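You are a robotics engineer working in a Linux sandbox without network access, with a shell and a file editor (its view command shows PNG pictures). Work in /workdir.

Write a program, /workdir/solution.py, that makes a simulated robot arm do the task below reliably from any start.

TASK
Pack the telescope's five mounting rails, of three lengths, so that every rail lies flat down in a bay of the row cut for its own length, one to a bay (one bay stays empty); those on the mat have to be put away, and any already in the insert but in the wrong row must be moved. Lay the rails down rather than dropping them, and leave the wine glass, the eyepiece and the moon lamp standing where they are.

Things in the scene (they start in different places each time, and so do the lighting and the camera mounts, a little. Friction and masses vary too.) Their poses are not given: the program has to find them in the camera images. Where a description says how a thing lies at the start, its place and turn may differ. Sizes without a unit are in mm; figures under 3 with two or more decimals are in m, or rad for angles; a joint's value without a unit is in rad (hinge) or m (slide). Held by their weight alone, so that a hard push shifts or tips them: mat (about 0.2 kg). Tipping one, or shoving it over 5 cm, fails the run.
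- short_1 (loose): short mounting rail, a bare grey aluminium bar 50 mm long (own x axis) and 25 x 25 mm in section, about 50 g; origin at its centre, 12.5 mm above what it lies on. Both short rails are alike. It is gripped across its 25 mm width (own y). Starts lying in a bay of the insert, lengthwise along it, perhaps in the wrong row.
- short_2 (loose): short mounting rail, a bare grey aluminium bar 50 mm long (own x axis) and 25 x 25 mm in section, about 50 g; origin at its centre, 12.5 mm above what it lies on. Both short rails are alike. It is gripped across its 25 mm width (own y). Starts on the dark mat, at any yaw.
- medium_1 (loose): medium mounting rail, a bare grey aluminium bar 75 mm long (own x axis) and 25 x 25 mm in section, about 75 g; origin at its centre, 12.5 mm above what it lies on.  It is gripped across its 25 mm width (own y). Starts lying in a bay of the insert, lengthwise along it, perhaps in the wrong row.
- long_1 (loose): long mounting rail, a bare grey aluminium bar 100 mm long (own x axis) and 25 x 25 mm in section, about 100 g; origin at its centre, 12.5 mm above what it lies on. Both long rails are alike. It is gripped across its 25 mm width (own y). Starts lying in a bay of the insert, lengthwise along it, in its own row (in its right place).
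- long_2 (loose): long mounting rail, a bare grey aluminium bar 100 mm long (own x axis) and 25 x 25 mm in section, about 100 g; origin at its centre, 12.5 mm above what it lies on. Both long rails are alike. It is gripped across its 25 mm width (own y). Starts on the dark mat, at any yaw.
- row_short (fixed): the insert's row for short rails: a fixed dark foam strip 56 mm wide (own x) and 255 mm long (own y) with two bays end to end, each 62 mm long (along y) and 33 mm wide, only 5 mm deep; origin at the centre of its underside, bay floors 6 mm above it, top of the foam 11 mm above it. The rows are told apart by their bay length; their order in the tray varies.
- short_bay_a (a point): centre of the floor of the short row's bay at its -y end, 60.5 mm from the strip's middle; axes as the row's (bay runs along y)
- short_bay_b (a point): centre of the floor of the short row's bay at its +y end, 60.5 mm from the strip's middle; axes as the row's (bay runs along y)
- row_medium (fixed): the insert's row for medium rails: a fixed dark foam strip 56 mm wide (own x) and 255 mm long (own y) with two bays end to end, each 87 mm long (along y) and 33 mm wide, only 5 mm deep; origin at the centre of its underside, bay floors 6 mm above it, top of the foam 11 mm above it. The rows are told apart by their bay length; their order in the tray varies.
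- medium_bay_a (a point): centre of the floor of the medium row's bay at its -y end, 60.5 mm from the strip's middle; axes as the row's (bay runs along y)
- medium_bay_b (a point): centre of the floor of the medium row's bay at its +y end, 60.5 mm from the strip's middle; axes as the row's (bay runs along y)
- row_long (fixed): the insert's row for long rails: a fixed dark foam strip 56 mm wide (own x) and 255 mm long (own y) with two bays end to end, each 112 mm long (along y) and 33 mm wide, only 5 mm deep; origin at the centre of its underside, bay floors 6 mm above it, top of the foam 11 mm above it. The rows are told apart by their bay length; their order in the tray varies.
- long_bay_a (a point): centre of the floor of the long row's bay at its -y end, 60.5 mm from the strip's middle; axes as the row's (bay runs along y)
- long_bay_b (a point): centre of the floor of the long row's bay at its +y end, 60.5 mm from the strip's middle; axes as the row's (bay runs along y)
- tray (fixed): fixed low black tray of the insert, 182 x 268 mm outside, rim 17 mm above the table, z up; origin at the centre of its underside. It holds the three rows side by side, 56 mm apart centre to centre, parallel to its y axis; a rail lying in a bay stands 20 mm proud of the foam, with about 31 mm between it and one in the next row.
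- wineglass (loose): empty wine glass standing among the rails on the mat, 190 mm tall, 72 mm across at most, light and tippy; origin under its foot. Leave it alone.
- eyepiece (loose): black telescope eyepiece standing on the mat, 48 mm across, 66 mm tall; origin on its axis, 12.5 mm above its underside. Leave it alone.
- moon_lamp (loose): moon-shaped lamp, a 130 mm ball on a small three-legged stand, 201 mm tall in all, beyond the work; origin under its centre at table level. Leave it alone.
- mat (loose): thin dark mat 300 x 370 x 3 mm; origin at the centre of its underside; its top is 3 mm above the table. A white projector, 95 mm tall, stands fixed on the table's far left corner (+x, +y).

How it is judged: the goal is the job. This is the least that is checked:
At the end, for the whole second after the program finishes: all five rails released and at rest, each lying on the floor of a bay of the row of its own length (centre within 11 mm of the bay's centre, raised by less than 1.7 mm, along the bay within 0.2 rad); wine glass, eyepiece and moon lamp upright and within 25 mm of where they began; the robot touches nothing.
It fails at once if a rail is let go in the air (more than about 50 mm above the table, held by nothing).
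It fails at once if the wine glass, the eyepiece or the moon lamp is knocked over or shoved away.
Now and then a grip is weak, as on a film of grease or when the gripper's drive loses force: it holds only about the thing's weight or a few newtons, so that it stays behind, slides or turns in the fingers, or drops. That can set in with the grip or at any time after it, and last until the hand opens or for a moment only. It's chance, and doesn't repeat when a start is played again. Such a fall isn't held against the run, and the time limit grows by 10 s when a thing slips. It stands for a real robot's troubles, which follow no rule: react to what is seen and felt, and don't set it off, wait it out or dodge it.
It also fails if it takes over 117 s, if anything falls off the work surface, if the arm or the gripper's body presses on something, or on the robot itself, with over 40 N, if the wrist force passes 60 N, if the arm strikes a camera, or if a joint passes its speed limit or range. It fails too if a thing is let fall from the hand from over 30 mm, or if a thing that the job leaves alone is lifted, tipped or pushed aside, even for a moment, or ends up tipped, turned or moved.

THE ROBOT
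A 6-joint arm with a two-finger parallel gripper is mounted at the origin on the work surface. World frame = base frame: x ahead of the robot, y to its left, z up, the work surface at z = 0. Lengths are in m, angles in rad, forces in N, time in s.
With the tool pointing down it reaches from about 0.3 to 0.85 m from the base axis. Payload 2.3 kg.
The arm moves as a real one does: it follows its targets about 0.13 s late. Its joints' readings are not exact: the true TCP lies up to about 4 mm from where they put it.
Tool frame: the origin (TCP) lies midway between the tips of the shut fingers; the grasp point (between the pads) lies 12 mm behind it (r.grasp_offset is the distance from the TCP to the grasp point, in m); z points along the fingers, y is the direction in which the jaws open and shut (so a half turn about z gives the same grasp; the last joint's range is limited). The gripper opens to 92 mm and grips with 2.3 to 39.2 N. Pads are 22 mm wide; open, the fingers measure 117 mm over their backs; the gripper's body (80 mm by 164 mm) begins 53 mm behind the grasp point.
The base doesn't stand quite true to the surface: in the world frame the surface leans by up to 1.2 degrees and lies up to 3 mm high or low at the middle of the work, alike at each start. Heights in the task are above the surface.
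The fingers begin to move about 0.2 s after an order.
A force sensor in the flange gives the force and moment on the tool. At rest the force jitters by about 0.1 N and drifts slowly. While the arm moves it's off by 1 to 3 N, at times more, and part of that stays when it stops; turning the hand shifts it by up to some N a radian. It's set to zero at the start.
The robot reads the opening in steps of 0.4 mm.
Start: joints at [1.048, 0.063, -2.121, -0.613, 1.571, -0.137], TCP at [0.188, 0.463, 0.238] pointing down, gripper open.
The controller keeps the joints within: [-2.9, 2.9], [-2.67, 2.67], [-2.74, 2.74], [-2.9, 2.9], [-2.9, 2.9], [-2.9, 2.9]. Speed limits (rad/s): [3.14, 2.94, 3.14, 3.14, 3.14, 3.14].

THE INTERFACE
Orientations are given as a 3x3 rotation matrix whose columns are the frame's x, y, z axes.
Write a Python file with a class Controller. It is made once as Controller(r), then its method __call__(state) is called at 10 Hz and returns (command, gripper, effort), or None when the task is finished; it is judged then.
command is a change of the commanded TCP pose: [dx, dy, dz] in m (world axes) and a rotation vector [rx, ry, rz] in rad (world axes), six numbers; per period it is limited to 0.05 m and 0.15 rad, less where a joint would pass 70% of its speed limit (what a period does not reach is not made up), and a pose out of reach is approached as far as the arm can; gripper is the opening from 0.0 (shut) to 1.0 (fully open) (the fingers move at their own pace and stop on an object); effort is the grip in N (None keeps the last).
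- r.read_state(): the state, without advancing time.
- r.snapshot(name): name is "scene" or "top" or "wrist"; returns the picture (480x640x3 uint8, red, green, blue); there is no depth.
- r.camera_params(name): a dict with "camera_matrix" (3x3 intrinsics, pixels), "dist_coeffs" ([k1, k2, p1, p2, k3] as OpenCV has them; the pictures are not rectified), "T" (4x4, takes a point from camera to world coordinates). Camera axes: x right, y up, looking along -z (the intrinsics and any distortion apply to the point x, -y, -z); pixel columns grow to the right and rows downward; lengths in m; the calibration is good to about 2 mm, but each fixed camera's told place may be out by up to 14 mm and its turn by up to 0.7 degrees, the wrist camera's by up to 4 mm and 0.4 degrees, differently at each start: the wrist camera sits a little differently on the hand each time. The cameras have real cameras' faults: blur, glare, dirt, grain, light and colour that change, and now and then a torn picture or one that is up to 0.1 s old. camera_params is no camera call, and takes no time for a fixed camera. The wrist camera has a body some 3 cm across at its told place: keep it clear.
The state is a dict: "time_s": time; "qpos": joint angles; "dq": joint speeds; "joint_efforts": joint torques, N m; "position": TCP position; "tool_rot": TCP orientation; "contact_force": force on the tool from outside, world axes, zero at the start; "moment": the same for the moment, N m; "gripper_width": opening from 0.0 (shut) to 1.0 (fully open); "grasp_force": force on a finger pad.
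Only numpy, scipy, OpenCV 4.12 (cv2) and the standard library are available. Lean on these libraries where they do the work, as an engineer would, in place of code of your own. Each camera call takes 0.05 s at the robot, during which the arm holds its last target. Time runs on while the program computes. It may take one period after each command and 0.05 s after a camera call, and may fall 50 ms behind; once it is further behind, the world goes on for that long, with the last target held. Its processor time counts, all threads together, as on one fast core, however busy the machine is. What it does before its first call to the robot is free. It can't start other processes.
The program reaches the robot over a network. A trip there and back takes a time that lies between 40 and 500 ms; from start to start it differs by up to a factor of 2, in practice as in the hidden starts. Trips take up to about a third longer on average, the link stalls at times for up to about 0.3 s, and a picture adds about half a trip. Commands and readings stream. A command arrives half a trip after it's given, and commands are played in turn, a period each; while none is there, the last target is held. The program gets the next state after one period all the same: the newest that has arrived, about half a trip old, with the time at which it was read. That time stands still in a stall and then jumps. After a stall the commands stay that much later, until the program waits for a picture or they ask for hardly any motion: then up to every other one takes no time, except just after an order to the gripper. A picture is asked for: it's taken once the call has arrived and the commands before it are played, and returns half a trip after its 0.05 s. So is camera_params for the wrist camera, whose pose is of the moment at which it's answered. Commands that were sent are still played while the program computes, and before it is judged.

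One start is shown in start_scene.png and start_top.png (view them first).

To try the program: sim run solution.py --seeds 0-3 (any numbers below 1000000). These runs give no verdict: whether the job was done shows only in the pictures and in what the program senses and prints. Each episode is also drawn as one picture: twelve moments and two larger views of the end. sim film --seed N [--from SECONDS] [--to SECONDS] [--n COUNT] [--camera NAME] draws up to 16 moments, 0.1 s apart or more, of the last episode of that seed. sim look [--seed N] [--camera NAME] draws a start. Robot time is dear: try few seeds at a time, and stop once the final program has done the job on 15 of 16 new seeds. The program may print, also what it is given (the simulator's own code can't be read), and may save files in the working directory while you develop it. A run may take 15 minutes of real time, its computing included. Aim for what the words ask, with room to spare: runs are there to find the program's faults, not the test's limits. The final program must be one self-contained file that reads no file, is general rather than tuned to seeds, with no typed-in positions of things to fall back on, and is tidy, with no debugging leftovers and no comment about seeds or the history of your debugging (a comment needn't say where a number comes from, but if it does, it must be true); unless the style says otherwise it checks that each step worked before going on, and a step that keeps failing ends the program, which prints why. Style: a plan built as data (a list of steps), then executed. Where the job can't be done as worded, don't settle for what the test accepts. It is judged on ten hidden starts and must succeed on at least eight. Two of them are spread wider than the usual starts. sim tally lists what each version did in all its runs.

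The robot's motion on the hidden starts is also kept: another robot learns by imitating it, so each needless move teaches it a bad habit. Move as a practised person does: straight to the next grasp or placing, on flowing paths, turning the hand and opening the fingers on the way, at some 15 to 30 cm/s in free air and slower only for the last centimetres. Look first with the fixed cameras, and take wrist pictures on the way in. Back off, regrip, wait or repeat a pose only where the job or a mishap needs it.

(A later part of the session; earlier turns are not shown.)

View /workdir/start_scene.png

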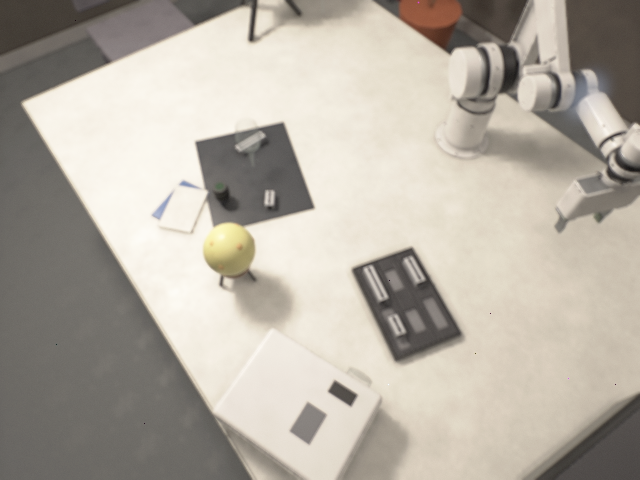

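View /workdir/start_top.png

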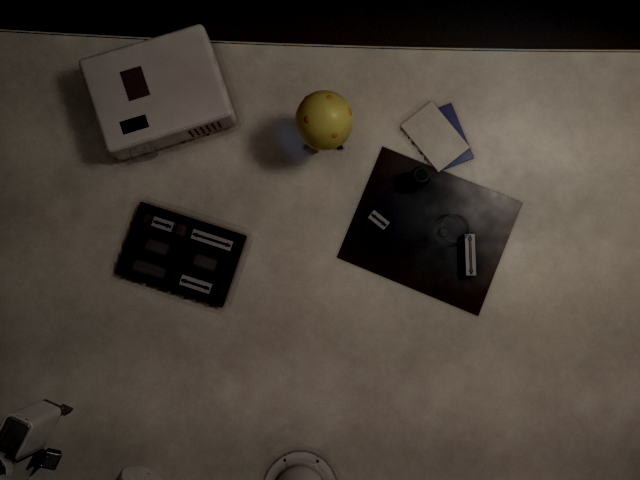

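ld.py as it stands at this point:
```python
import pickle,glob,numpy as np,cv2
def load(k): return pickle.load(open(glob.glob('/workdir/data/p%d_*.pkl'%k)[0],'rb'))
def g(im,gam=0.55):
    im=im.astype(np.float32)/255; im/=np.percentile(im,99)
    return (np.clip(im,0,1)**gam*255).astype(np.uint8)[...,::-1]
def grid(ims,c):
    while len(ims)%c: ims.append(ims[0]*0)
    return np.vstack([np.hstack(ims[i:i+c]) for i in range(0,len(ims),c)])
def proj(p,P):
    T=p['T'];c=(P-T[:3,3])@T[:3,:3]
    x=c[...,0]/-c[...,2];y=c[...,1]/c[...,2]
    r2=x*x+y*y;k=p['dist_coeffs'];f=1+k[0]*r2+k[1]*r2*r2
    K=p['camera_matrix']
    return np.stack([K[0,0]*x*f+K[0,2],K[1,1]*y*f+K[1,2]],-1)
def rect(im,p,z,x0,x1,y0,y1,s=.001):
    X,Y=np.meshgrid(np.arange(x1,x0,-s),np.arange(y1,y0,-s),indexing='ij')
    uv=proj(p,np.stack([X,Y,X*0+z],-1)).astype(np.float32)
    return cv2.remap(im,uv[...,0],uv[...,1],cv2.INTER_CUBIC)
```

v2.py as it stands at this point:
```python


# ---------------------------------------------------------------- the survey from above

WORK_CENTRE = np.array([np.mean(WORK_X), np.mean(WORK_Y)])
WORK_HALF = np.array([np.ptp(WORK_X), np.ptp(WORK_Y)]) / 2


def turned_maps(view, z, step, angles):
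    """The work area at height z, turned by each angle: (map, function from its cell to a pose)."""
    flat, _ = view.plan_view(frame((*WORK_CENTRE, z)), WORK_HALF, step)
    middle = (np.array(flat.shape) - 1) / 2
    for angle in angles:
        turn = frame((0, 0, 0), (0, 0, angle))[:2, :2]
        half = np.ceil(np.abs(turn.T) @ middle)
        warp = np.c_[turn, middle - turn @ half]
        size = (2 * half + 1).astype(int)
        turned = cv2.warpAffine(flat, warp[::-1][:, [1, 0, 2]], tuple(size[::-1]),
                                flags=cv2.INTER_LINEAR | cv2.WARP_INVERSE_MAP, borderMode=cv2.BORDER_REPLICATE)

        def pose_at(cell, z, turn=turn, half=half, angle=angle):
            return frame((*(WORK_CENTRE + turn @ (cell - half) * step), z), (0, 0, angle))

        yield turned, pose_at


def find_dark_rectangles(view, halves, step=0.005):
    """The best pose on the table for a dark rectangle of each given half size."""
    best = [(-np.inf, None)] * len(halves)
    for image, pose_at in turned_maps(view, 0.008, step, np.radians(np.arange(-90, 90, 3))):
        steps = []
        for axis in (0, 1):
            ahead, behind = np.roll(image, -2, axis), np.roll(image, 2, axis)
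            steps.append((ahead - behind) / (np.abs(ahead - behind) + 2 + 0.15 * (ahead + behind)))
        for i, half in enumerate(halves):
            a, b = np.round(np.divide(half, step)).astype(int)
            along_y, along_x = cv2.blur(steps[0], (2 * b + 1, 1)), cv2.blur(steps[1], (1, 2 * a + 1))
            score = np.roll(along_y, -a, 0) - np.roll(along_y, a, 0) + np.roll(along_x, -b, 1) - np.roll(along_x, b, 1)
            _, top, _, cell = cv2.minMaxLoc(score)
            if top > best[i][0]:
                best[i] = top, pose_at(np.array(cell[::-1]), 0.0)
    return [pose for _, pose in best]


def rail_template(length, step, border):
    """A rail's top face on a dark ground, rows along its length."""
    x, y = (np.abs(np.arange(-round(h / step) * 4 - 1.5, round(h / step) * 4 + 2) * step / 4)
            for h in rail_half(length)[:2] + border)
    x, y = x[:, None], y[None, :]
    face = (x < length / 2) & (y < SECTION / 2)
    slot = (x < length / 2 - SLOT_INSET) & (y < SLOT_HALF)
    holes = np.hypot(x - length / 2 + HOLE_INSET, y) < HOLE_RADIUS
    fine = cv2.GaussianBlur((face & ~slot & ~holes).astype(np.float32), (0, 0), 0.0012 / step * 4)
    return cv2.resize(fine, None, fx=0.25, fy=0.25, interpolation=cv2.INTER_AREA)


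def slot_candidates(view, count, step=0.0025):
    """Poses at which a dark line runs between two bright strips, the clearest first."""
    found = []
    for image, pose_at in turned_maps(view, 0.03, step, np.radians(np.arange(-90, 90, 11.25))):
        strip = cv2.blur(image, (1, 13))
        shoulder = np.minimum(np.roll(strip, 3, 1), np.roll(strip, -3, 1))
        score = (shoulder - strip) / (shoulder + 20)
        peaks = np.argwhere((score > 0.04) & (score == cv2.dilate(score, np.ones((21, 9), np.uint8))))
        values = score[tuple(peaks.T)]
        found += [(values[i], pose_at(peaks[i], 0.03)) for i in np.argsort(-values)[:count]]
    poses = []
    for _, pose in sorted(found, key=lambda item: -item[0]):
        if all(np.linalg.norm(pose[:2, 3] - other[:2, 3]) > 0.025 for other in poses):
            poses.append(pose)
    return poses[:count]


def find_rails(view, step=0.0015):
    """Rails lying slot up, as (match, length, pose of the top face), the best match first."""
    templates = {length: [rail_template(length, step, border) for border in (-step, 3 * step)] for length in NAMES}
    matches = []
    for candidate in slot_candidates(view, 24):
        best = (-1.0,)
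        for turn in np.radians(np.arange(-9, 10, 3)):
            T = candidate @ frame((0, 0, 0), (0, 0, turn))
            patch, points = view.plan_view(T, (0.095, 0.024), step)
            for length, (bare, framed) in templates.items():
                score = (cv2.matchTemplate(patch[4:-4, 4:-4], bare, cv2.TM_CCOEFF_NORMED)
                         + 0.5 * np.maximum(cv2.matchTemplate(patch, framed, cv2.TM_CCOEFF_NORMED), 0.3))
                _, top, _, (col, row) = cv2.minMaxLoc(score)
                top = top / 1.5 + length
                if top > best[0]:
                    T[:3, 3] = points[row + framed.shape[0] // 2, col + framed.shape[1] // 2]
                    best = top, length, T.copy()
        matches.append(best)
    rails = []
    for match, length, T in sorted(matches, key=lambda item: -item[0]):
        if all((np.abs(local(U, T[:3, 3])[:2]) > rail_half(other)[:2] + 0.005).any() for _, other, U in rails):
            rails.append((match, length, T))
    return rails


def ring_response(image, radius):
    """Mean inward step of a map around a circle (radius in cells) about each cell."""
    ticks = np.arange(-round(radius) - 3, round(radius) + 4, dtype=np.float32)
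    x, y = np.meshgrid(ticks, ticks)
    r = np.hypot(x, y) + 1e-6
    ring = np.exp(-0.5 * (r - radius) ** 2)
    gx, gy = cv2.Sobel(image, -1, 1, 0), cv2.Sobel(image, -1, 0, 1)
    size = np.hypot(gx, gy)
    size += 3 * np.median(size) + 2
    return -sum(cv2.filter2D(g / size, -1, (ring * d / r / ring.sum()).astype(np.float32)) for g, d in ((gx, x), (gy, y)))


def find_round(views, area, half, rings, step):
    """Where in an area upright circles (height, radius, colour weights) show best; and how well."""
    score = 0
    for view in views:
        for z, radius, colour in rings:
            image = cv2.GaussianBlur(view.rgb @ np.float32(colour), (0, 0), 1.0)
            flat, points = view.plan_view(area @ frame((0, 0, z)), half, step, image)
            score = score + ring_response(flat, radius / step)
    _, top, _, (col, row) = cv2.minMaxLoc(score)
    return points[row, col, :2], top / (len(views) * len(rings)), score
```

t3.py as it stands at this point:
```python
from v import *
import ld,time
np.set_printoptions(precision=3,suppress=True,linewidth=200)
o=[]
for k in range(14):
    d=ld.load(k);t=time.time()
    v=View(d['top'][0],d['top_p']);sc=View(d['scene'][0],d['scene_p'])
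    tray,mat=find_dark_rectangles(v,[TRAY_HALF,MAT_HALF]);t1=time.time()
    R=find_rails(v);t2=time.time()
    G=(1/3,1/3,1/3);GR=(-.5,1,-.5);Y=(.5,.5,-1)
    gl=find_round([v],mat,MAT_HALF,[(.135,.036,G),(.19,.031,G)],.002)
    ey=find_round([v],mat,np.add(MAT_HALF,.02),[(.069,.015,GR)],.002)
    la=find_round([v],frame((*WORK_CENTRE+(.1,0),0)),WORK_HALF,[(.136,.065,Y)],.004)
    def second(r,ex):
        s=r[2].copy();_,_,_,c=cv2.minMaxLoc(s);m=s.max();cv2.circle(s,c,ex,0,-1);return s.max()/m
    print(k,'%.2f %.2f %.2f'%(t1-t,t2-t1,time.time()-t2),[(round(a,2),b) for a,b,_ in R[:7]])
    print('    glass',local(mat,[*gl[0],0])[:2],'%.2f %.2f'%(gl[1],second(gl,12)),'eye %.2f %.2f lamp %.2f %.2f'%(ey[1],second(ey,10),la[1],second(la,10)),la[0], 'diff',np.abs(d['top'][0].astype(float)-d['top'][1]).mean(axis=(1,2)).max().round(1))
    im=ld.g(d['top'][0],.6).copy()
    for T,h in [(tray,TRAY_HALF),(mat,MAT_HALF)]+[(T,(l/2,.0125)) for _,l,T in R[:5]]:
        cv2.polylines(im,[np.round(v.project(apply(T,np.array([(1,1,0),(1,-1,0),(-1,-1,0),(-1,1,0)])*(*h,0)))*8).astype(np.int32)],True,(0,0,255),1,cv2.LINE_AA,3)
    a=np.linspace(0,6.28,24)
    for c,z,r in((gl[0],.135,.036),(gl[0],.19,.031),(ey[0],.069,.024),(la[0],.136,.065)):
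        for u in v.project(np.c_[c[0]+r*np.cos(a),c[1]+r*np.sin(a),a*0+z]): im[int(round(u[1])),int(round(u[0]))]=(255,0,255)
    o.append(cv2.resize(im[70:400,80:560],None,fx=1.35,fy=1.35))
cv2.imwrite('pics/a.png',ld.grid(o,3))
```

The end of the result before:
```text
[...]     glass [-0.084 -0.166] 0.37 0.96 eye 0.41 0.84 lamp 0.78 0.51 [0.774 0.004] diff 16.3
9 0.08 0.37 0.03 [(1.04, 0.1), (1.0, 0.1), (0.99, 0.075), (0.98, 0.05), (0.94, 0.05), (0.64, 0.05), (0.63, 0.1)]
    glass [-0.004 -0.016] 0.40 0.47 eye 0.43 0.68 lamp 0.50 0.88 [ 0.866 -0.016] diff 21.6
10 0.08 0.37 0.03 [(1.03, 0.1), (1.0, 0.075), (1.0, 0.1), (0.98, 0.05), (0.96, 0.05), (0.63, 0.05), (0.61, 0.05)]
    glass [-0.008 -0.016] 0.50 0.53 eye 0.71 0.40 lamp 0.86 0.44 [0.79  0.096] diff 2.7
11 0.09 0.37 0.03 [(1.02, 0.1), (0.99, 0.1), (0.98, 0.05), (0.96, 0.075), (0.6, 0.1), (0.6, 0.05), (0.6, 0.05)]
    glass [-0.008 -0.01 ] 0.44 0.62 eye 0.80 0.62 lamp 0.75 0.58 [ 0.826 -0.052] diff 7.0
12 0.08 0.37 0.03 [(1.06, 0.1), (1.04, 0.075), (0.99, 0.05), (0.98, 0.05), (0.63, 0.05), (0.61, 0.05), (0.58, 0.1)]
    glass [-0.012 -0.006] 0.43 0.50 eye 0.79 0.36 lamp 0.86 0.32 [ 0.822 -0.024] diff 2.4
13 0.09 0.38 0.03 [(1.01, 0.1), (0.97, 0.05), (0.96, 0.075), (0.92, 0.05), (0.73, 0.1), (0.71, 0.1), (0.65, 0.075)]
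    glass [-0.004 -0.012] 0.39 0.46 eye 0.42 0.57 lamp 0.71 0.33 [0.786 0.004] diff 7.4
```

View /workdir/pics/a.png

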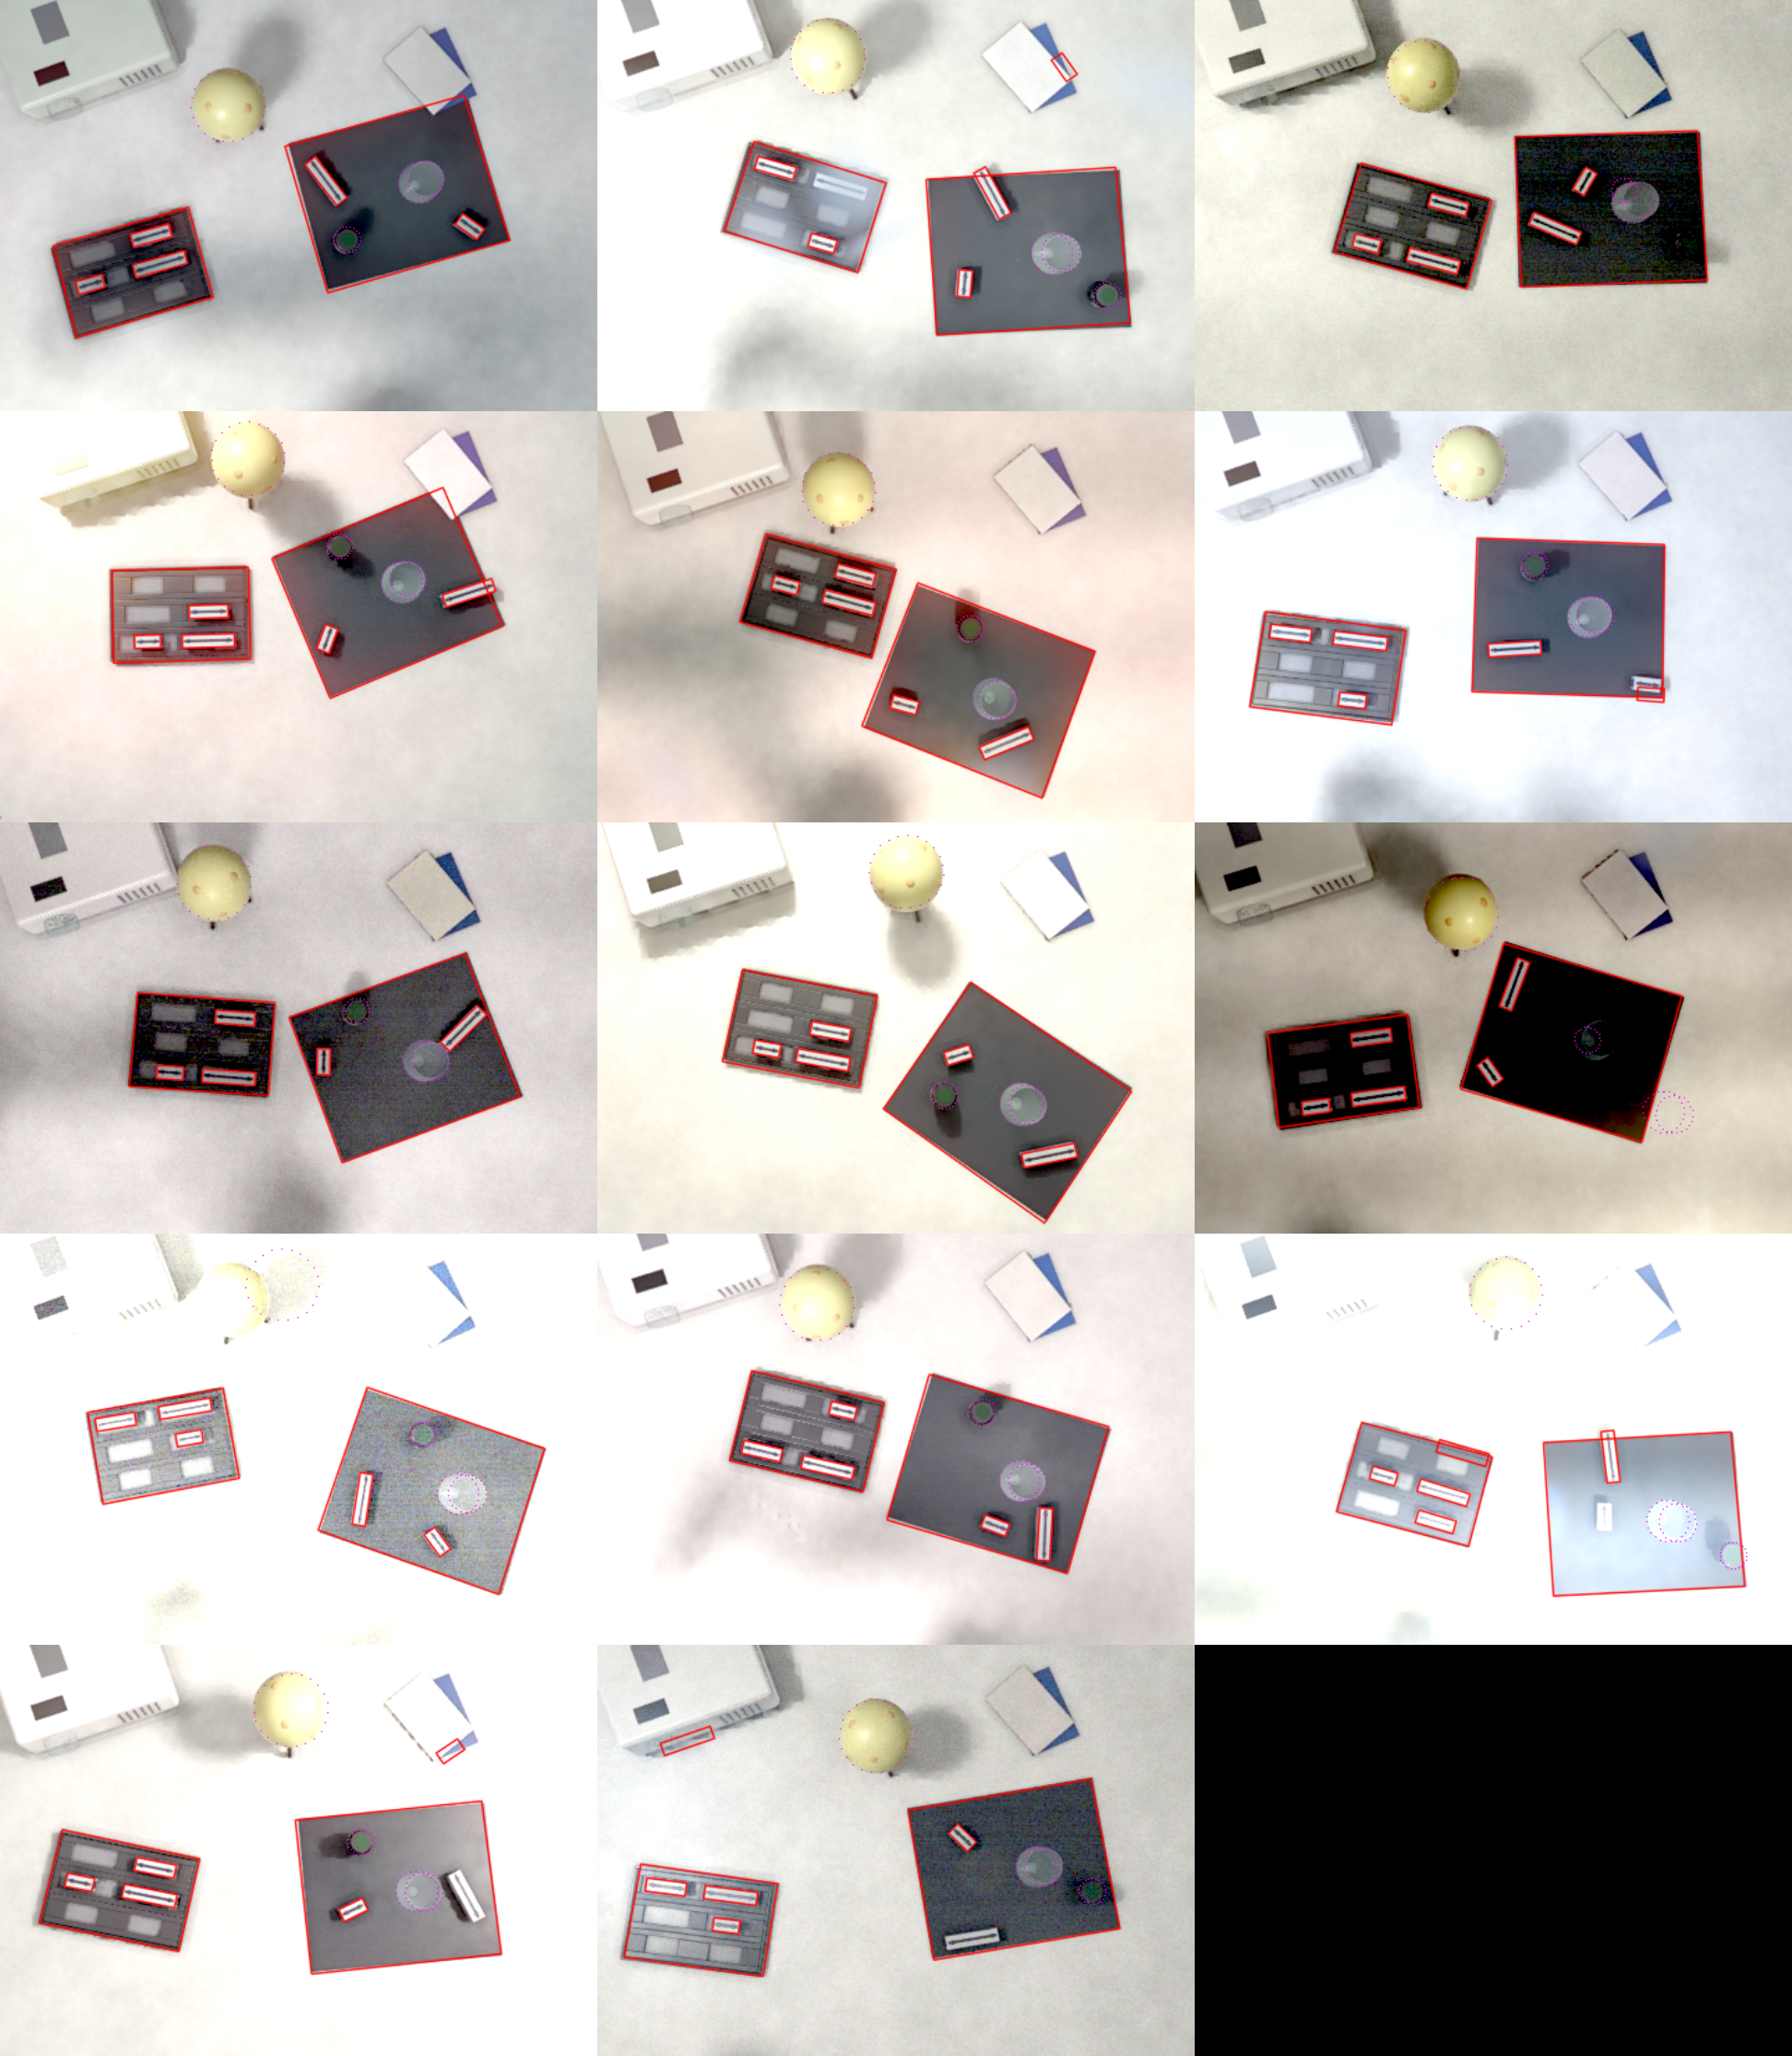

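```bash
cd /workdir; python3 - <<'E'
s=open('v2.py').read()
a=s.index('def turned_maps');b=s.index('def find_dark_rectangles')
s=s[:a]+'''def turned_maps(view, area, half, step, angles, image=None):
    """An area's plan view turned by each angle, with the function from a cell to its pose."""
    flat, _ = view.plan_view(area, half, step, image)
    middle = (np.array(flat.shape) - 1) / 2
    for angle in angles:
        turned = frame((0, 0, 0), (0, 0, angle))
        turn = turned[:2, :2]
        centre = np.ceil(np.abs(turn.T) @ middle)
        warp = np.c_[turn, middle - turn @ centre][::-1][:, [1, 0, 2]]
        image = cv2.warpAffine(flat, warp, tuple((2 * centre[::-1] + 1).astype(int)),
                               flags=cv2.INTER_LINEAR | cv2.WARP_INVERSE_MAP, borderMode=cv2.BORDER_REPLICATE)
        yield image, lambda cell: area @ turned @ frame((*((cell - centre) * step), 0))


'''+s[b:]
s=s.replace("turned_maps(view, 0.008, step, np.radians(np.arange(-90, 90, 3)))","turned_maps(view, frame((*WORK_CENTRE, 0)), WORK_HALF, step, np.radians(np.arange(-90, 90, 3)))").replace("pose_at(np.array(cell[::-1]), 0.0)","pose_at(np.array(cell[::-1]))")
a=s.index('def slot_candidates');b=s.index('def ring_response')
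s=s[:a]+'''def match_rails(view, area, half, lengths, angles, step=0.002):
    """Places in an area that look like the top of a rail: (match, length, pose of the rail)."""
    templates = {length: [rail_template(length, step, border) for border in (-step, 2 * step)] for length in lengths}
    matches = []
    for image, pose_at in turned_maps(view, area, half, step, angles):
        for length, (bare, framed) in templates.items():
            score = (cv2.matchTemplate(image[3:-3, 3:-3], bare, cv2.TM_CCOEFF_NORMED)
                     + 0.5 * np.maximum(cv2.matchTemplate(image, framed, cv2.TM_CCOEFF_NORMED), 0.3)) / 1.5
            for cell in np.argwhere((score > 0.55) & (score == cv2.dilate(score, np.ones((15, 9), np.uint8)))):
                pose = pose_at(cell + np.array(framed.shape) // 2) @ frame((0, 0, -SECTION / 2))
                matches.append((float(score[tuple(cell)]), length, pose))
    return matches


def apart(matches):
    """The best matches that don't overlap; a longer rail wins over a part of itself."""
    kept = []
    for match, length, pose in sorted(matches, key=lambda m: -m[0] - m[1]):
        if all((np.abs(local(T, pose[:3, 3])[:2]) > rail_half(other)[:2] + 0.008).any() for _, other, T in kept):
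            kept.append((match, length, pose))
    return kept


'''+s[b:]
open('v2.py','w').write(s)
s=open('t3.py').read()
s=s.replace("R=find_rails(v)","R=apart(match_rails(v,tray@frame((0,0,.031)),np.add(TRAY_HALF,.01),NAMES,np.radians([86,90,94]))+match_rails(v,mat@frame((0,0,.028)),np.add(MAT_HALF,.05),NAMES,np.radians(np.arange(-90,90,5))))")
s=s.replace("mat,MAT_HALF,[(.135,.036,G),(.19,.031,G)]","mat,np.subtract(MAT_HALF,.04),[(.135,.036,G),(.19,.031,G),(.09,.008,G)]")
s=s.replace("la=find_round([v],frame((*WORK_CENTRE+(.1,0),0)),WORK_HALF,[(.136,.065,Y)],.004)","l0=find_round([sc],frame((*WORK_CENTRE+(.1,0),0)),WORK_HALF,[(.136,.072,Y)],.008);la=find_round([v],frame((*l0[0],0)),(.11,.11),[(.136,.065,Y)],.003);print(l0[:2],second(l0,6))")
s=s.replace("o=[]","""o=[]
def second(r,ex):
    s=r[2].copy();_,_,_,c=cv2.minMaxLoc(s);m=s.max();cv2.circle(s,c,ex,0,-1);return s.max()/m""")
open('t3.py','w').write(s)
E
cat v1.py v2.py > v.py; python3 t3.py
python3 -c "
from ld import *
for k in range(14):
  d=load(k)
  for n in('top','scene'):
    a,b=[cv2.GaussianBlur(x.mean(2).astype(np.float32),(0,0),1) for x in d[n][:2]]
    a=cv2.Sobel(a,-1,1,0);b=cv2.Sobel(b,-1,1,0)
    c=[(a[i:i+40]*b[i:i+40]).sum()/np.sqrt((a[i:i+40]**2).sum()*(b[i:i+40]**2).sum()) for i in range(0,480,40)]
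    print(k,n,np.round(c,2))
"
```

```text
0 top [1.   1.   1.   1.   1.   1.   1.   1.   1.   0.99 1.   1.  ]
0 scene [1.   1.   1.   1.   1.   1.   1.   1.   1.   1.   1.   0.99]
1 top [1. 1. 1. 1. 1. 1. 1. 1. 1. 1. 1. 1.]
1 scene [0.97 0.98 0.99 0.98 0.98 0.98 0.98 0.98 0.96 0.97 0.96 0.94]
2 top [0.86 0.97 0.98 0.98 0.96 0.99 0.99 0.97 0.51 0.54 0.94 0.97]
2 scene [1. 1. 1. 1. 1. 1. 1. 1. 1. 1. 1. 1.]
3 top [0.99 1.   1.   1.   1.   1.   1.   0.99 0.92 0.97 1.   1.  ]
3 scene [1. 1. 1. 1. 1. 1. 1. 1. 1. 1. 1. 1.]
4 top [1. 1. 1. 1. 1. 1. 1. 1. 1. 1. 1. 1.]
4 scene [1.   1.   1.   1.   1.   1.   1.   1.   1.   1.   1.   0.99]
5 top [1.   1.   1.   1.   1.   1.   1.   1.   0.99 1.   1.   1.  ]
5 scene [0.97 0.98 0.99 0.98 0.97 0.97 0.98 0.98 0.96 0.94 0.95 0.94]
6 top [0.98 0.93 0.97 0.97 0.95 0.98 0.99 0.97 0.95 0.74 0.93 0.98]
6 scene [0.99 0.99 1.   1.   0.99 0.99 0.99 0.99 0.99 0.99 0.99 0.99]
7 top [1. 1. 1. 1. 1. 1. 1. 1. 1. 1. 1. 1.]
7 scene [0.99 1.   1.   1.   1.   1.   1.   1.   0.99 0.99 1.   0.99]
8 top [0.99 0.99 1.   0.99 0.99 1.   0.99 0.99 0.99 0.96 0.99 0.99]
8 scene [1. 1. 1. 1. 1. 1. 1. 1. 1. 1. 1. 1.]
9 top [0.49 0.92 0.96 0.99 0.99 0.97 0.97 0.98 0.97 0.55 0.59 0.9 ]
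9 scene [1.   1.   1.   1.   1.   1.   1.   1.   1.   1.   0.99 0.99]
10 top [0.99 1.   1.   1.   1.   1.   1.   1.   1.   0.98 1.   1.  ]
10 scene [1.   1.   1.   1.   1.   1.   1.   1.   0.99 1.   1.   0.99]
11 top [0.98 1.   1.   1.   1.   1.   1.   1.   0.99 0.96 0.97 1.  ]
11 scene [1.   1.   1.   1.   1.   1.   1.   1.   0.99 0.99 0.99 0.99]
12 top [0.98 1.   1.   1.   0.98 1.   1.   1.   0.99 0.9  0.99 1.  ]
12 scene [1. 1. 1. 1. 1. 1. 1. 1. 1. 1. 1. 1.]
13 top [0.81 0.93 0.97 0.96 0.92 0.97 0.98 0.98 0.88 0.48 0.92 0.96]
13 scene [1. 1. 1. 1. 1. 1. 1. 1. 1. 1. 1. 1.]
Traceback (most recent call last):
  File "/workdir/t3.py", line 11, in <module>
    R=apart(match_rails(v,tray@frame((0,0,.031)),np.add(TRAY_HALF,.01),NAMES,np.radians([86,90,94]))+match_rails(v,mat@frame((0,0,.028)),np.add(MAT_HALF,.05),NAMES,np.radians(np.arange(-90,90,5))));t2=time.time()
            ~~~~~~~~~~~^^^^^^^^^^^^^^^^^^^^^^^^^^^^^^^^^^^^^^^^^^^^^^^^^^^^^^^^^^^^^^^^^^^^^^^^^^^^^
  File "/workdir/v.py", line 270, in match_rails
    score = (cv2.matchTemplate(image[3:-3, 3:-3], bare, cv2.TM_CCOEFF_NORMED)
             ~~~~~~~~~~~~~~~~~~~~~~~~~~~~~~~~~~~~~~~~~~~~~~~~~~~~~~~~~~~~~~~~
ValueError: operands could not be broadcast together with shapes (123,95) (125,95)
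```

```bash
cd /workdir; python3 - <<'E'
s=open('v2.py').read()
s=s.replace("{length: [rail_template(length, step, border) for border in (-step, 2 * step)] for length in lengths}","{length: rail_template(length, step, 2 * step) for length in lengths}").replace("for length, (bare, framed) in","for length, framed in").replace("image[3:-3, 3:-3], bare,","image[3:-3, 3:-3], framed[3:-3, 3:-3],")
open('v2.py','w').write(s)
E
cat v1.py v2.py > v.py; python3 t3.py
```

View /workdir/pics/a.png

```text
(array([0.762, 0.08 ]), 0.762384831905365) 0.5128434
0 0.09 0.21 0.03 [(0.9, 0.1), (0.91, 0.075), (0.88, 0.1), (0.91, 0.05), (0.91, 0.05), (0.66, 0.05), (0.65, 0.05)]
    glass [ 0.   -0.01] 0.58 0.46 eye 0.78 0.53 lamp 0.90 0.46 [0.747 0.095] diff 0.9
(array([0.818, 0.064]), 0.5827544927597046) 0.45452064
1 0.09 0.21 0.03 [(0.94, 0.075), (0.96, 0.05), (0.94, 0.05), (0.91, 0.05), (0.86, 0.1), (0.86, 0.05), (0.59, 0.05)]
    glass [-0.006 -0.01 ] 0.59 0.48 eye 0.85 0.46 lamp 0.86 0.39 [0.842 0.067] diff 0.7
(array([0.794, 0.104]), 0.7793282866477966) 0.5007852
2 0.08 0.21 0.02 [(0.96, 0.1), (0.96, 0.1), (0.96, 0.05), (0.92, 0.075), (0.94, 0.05), (0.62, 0.05), (0.61, 0.05)]
    glass [-0.002 -0.006] 0.49 0.51 eye 0.26 0.95 lamp 0.68 0.35 [0.815 0.086] diff 5.8
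(array([0.834, 0.08 ]), 0.8158159852027893) 0.41957274
3 0.08 0.21 0.02 [(0.93, 0.1), (0.91, 0.1), (0.92, 0.075), (0.94, 0.05), (0.94, 0.05), (0.62, 0.05), (0.57, 0.05)]
    glass [ 0.002 -0.008] 0.56 0.56 eye 0.65 0.60 lamp 0.59 0.41 [0.837 0.068] diff 2.4
(array([0.794, 0.072]), 0.8041598796844482) 0.56742245
4 0.08 0.21 0.02 [(0.96, 0.1), (0.95, 0.075), (0.97, 0.05), (0.92, 0.1), (0.94, 0.05), (0.56, 0.05), (0.56, 0.05)]
    glass [-0.012 -0.012] 0.53 0.56 eye 0.76 0.59 lamp 0.87 0.43 [0.797 0.075] diff 4.4
(array([ 0.834, -0.016]), 0.6336584091186523) 0.3622385
5 0.08 0.21 0.02 [(0.95, 0.1), (0.95, 0.1), (0.96, 0.05), (0.9, 0.05), (0.87, 0.075), (0.61, 0.05), (0.61, 0.05)]
    glass [-0.008 -0.008] 0.62 0.49 eye 0.78 0.51 lamp 0.81 0.32 [ 0.834 -0.007] diff 0.7
(array([0.842, 0.104]), 0.5723836421966553) 0.5315451
6 0.08 0.21 0.02 [(0.95, 0.1), (0.95, 0.1), (0.95, 0.075), (0.95, 0.05), (0.94, 0.05), (0.62, 0.05), (0.6, 0.05)]
    glass [-0.01   0.002] 0.35 0.60 eye 0.48 0.48 lamp 0.69 0.33 [0.83  0.101] diff 6.4
(array([ 0.826, -0.032]), 0.7832399606704712) 0.527
7 0.08 0.21 0.02 [(0.96, 0.1), (0.96, 0.05), (0.9, 0.1), (0.95, 0.05), (0.91, 0.075), (0.56, 0.05), (0.56, 0.05)]
    glass [-0.01  -0.002] 0.61 0.50 eye 0.84 0.49 lamp 0.90 0.44 [ 0.844 -0.035] diff 3.6
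(array([0.786, 0.   ]), 0.7664551734924316) 0.4116827
8 0.08 0.62 0.02 [(1.0, 0.1), (1.0, 0.1), (1.0, 0.1), (1.0, 0.075), (0.97, 0.1), (0.99, 0.075), (0.96, 0.1)]
    glass [ 0.004 -0.014] 0.35 0.62 eye 0.41 0.84 lamp 0.71 0.52 [0.774 0.006] diff 16.3
(array([0.818, 0.08 ]), 0.6882044672966003) 0.48904
9 0.08 0.21 0.02 [(0.93, 0.1), (0.91, 0.1), (0.94, 0.05), (0.9, 0.075), (0.91, 0.05), (0.6, 0.05)]
    glass [-0.004 -0.01 ] 0.38 0.51 eye 0.44 0.67 lamp 0.48 0.95 [ 0.857 -0.016] diff 21.6
(array([0.794, 0.104]), 0.7470072507858276) 0.64981425
10 0.08 0.21 0.02 [(0.95, 0.075), (0.93, 0.1), (0.96, 0.05), (0.95, 0.05), (0.89, 0.05), (0.88, 0.05), (0.56, 0.1)]
    glass [-0.006 -0.016] 0.54 0.64 eye 0.71 0.40 lamp 0.77 0.38 [0.791 0.095] diff 2.7
(array([ 0.834, -0.064]), 0.6890805959701538) 0.6008539
11 0.08 0.21 0.02 [(0.92, 0.075), (0.95, 0.05), (0.89, 0.1), (0.9, 0.05), (0.84, 0.05), (0.74, 0.05), (0.55, 0.05)]
    glass [-0.008 -0.006] 0.33 0.62 eye 0.80 0.62 lamp 0.77 0.60 [ 0.828 -0.049] diff 7.0
(array([ 0.826, -0.032]), 0.7187545299530029) 0.57354474
12 0.08 0.21 0.02 [(0.97, 0.1), (0.97, 0.075), (0.95, 0.05), (0.89, 0.1), (0.94, 0.05), (0.68, 0.05), (0.56, 0.05)]
    glass [-0.012 -0.008] 0.42 0.60 eye 0.79 0.36 lamp 0.79 0.36 [ 0.823 -0.02 ] diff 2.4
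(array([ 0.762, -0.008]), 0.7970447540283203) 0.41283846
13 0.08 0.21 0.02 [(0.96, 0.1), (0.9, 0.1), (0.89, 0.075), (0.9, 0.05), (0.9, 0.05), (0.65, 0.05), (0.59, 0.1)]
    glass [-0.004 -0.012] 0.41 0.47 eye 0.42 0.57 lamp 0.68 0.34 [0.786 0.004] diff 7.4
```

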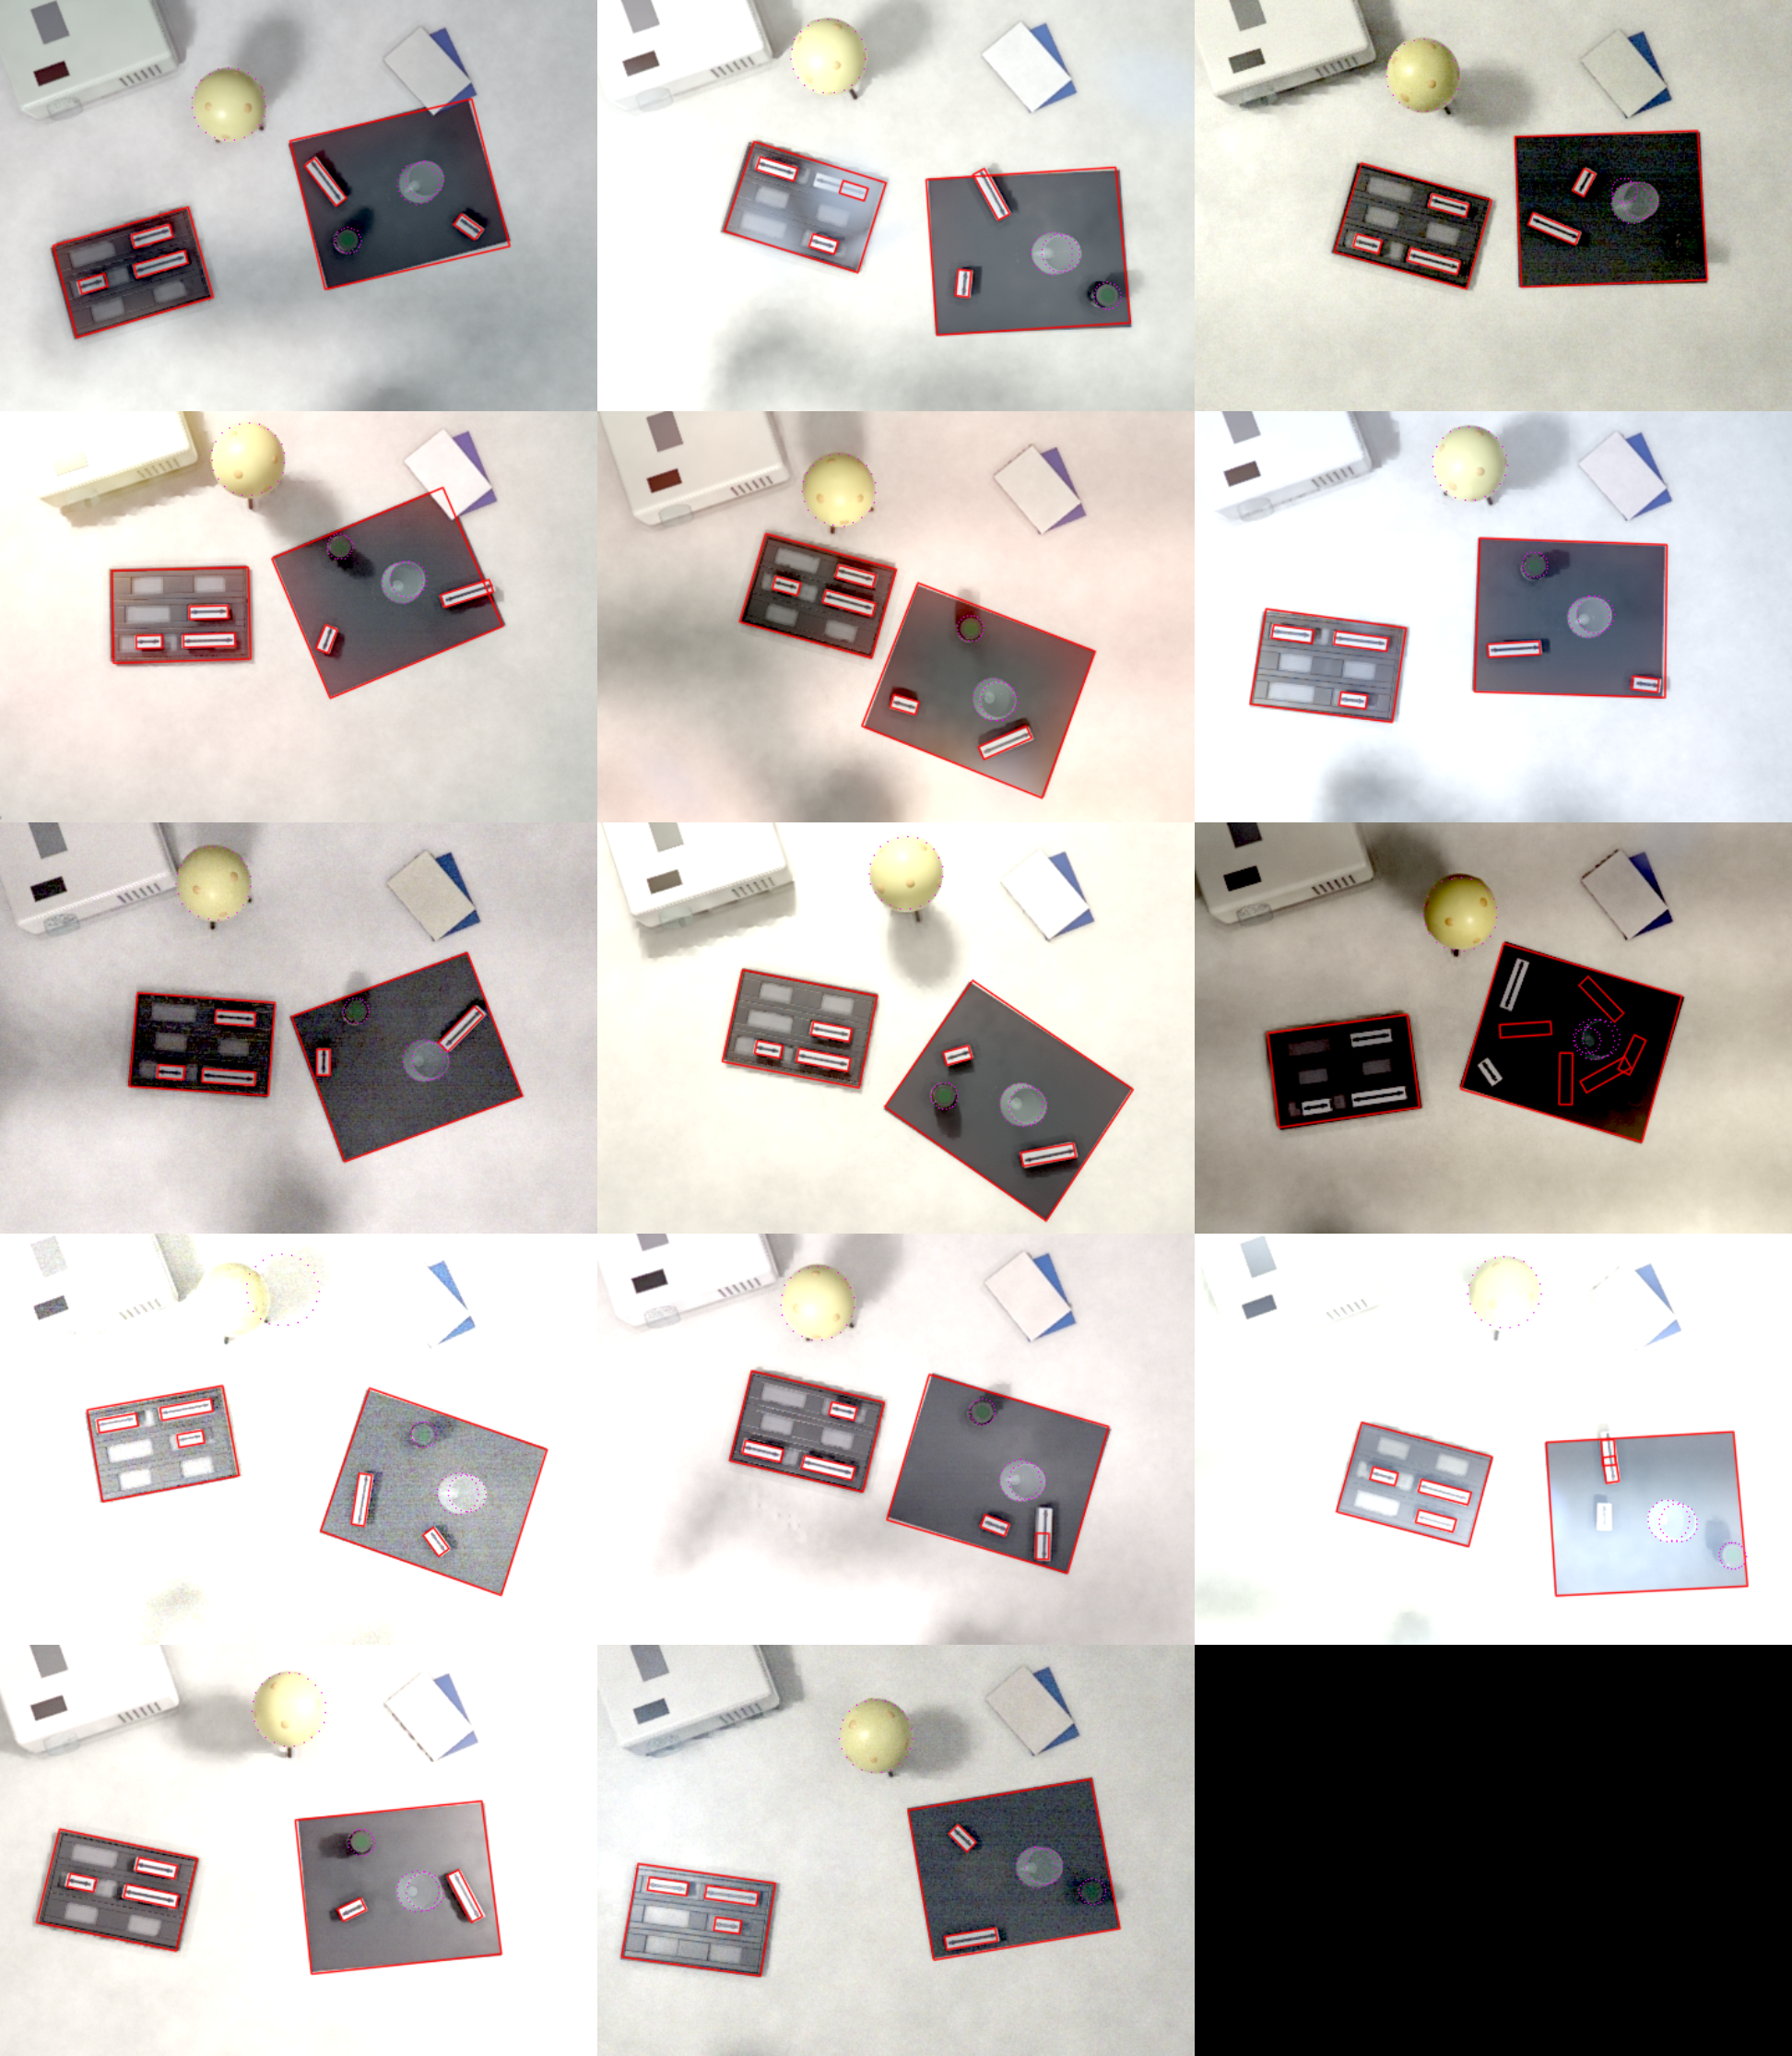

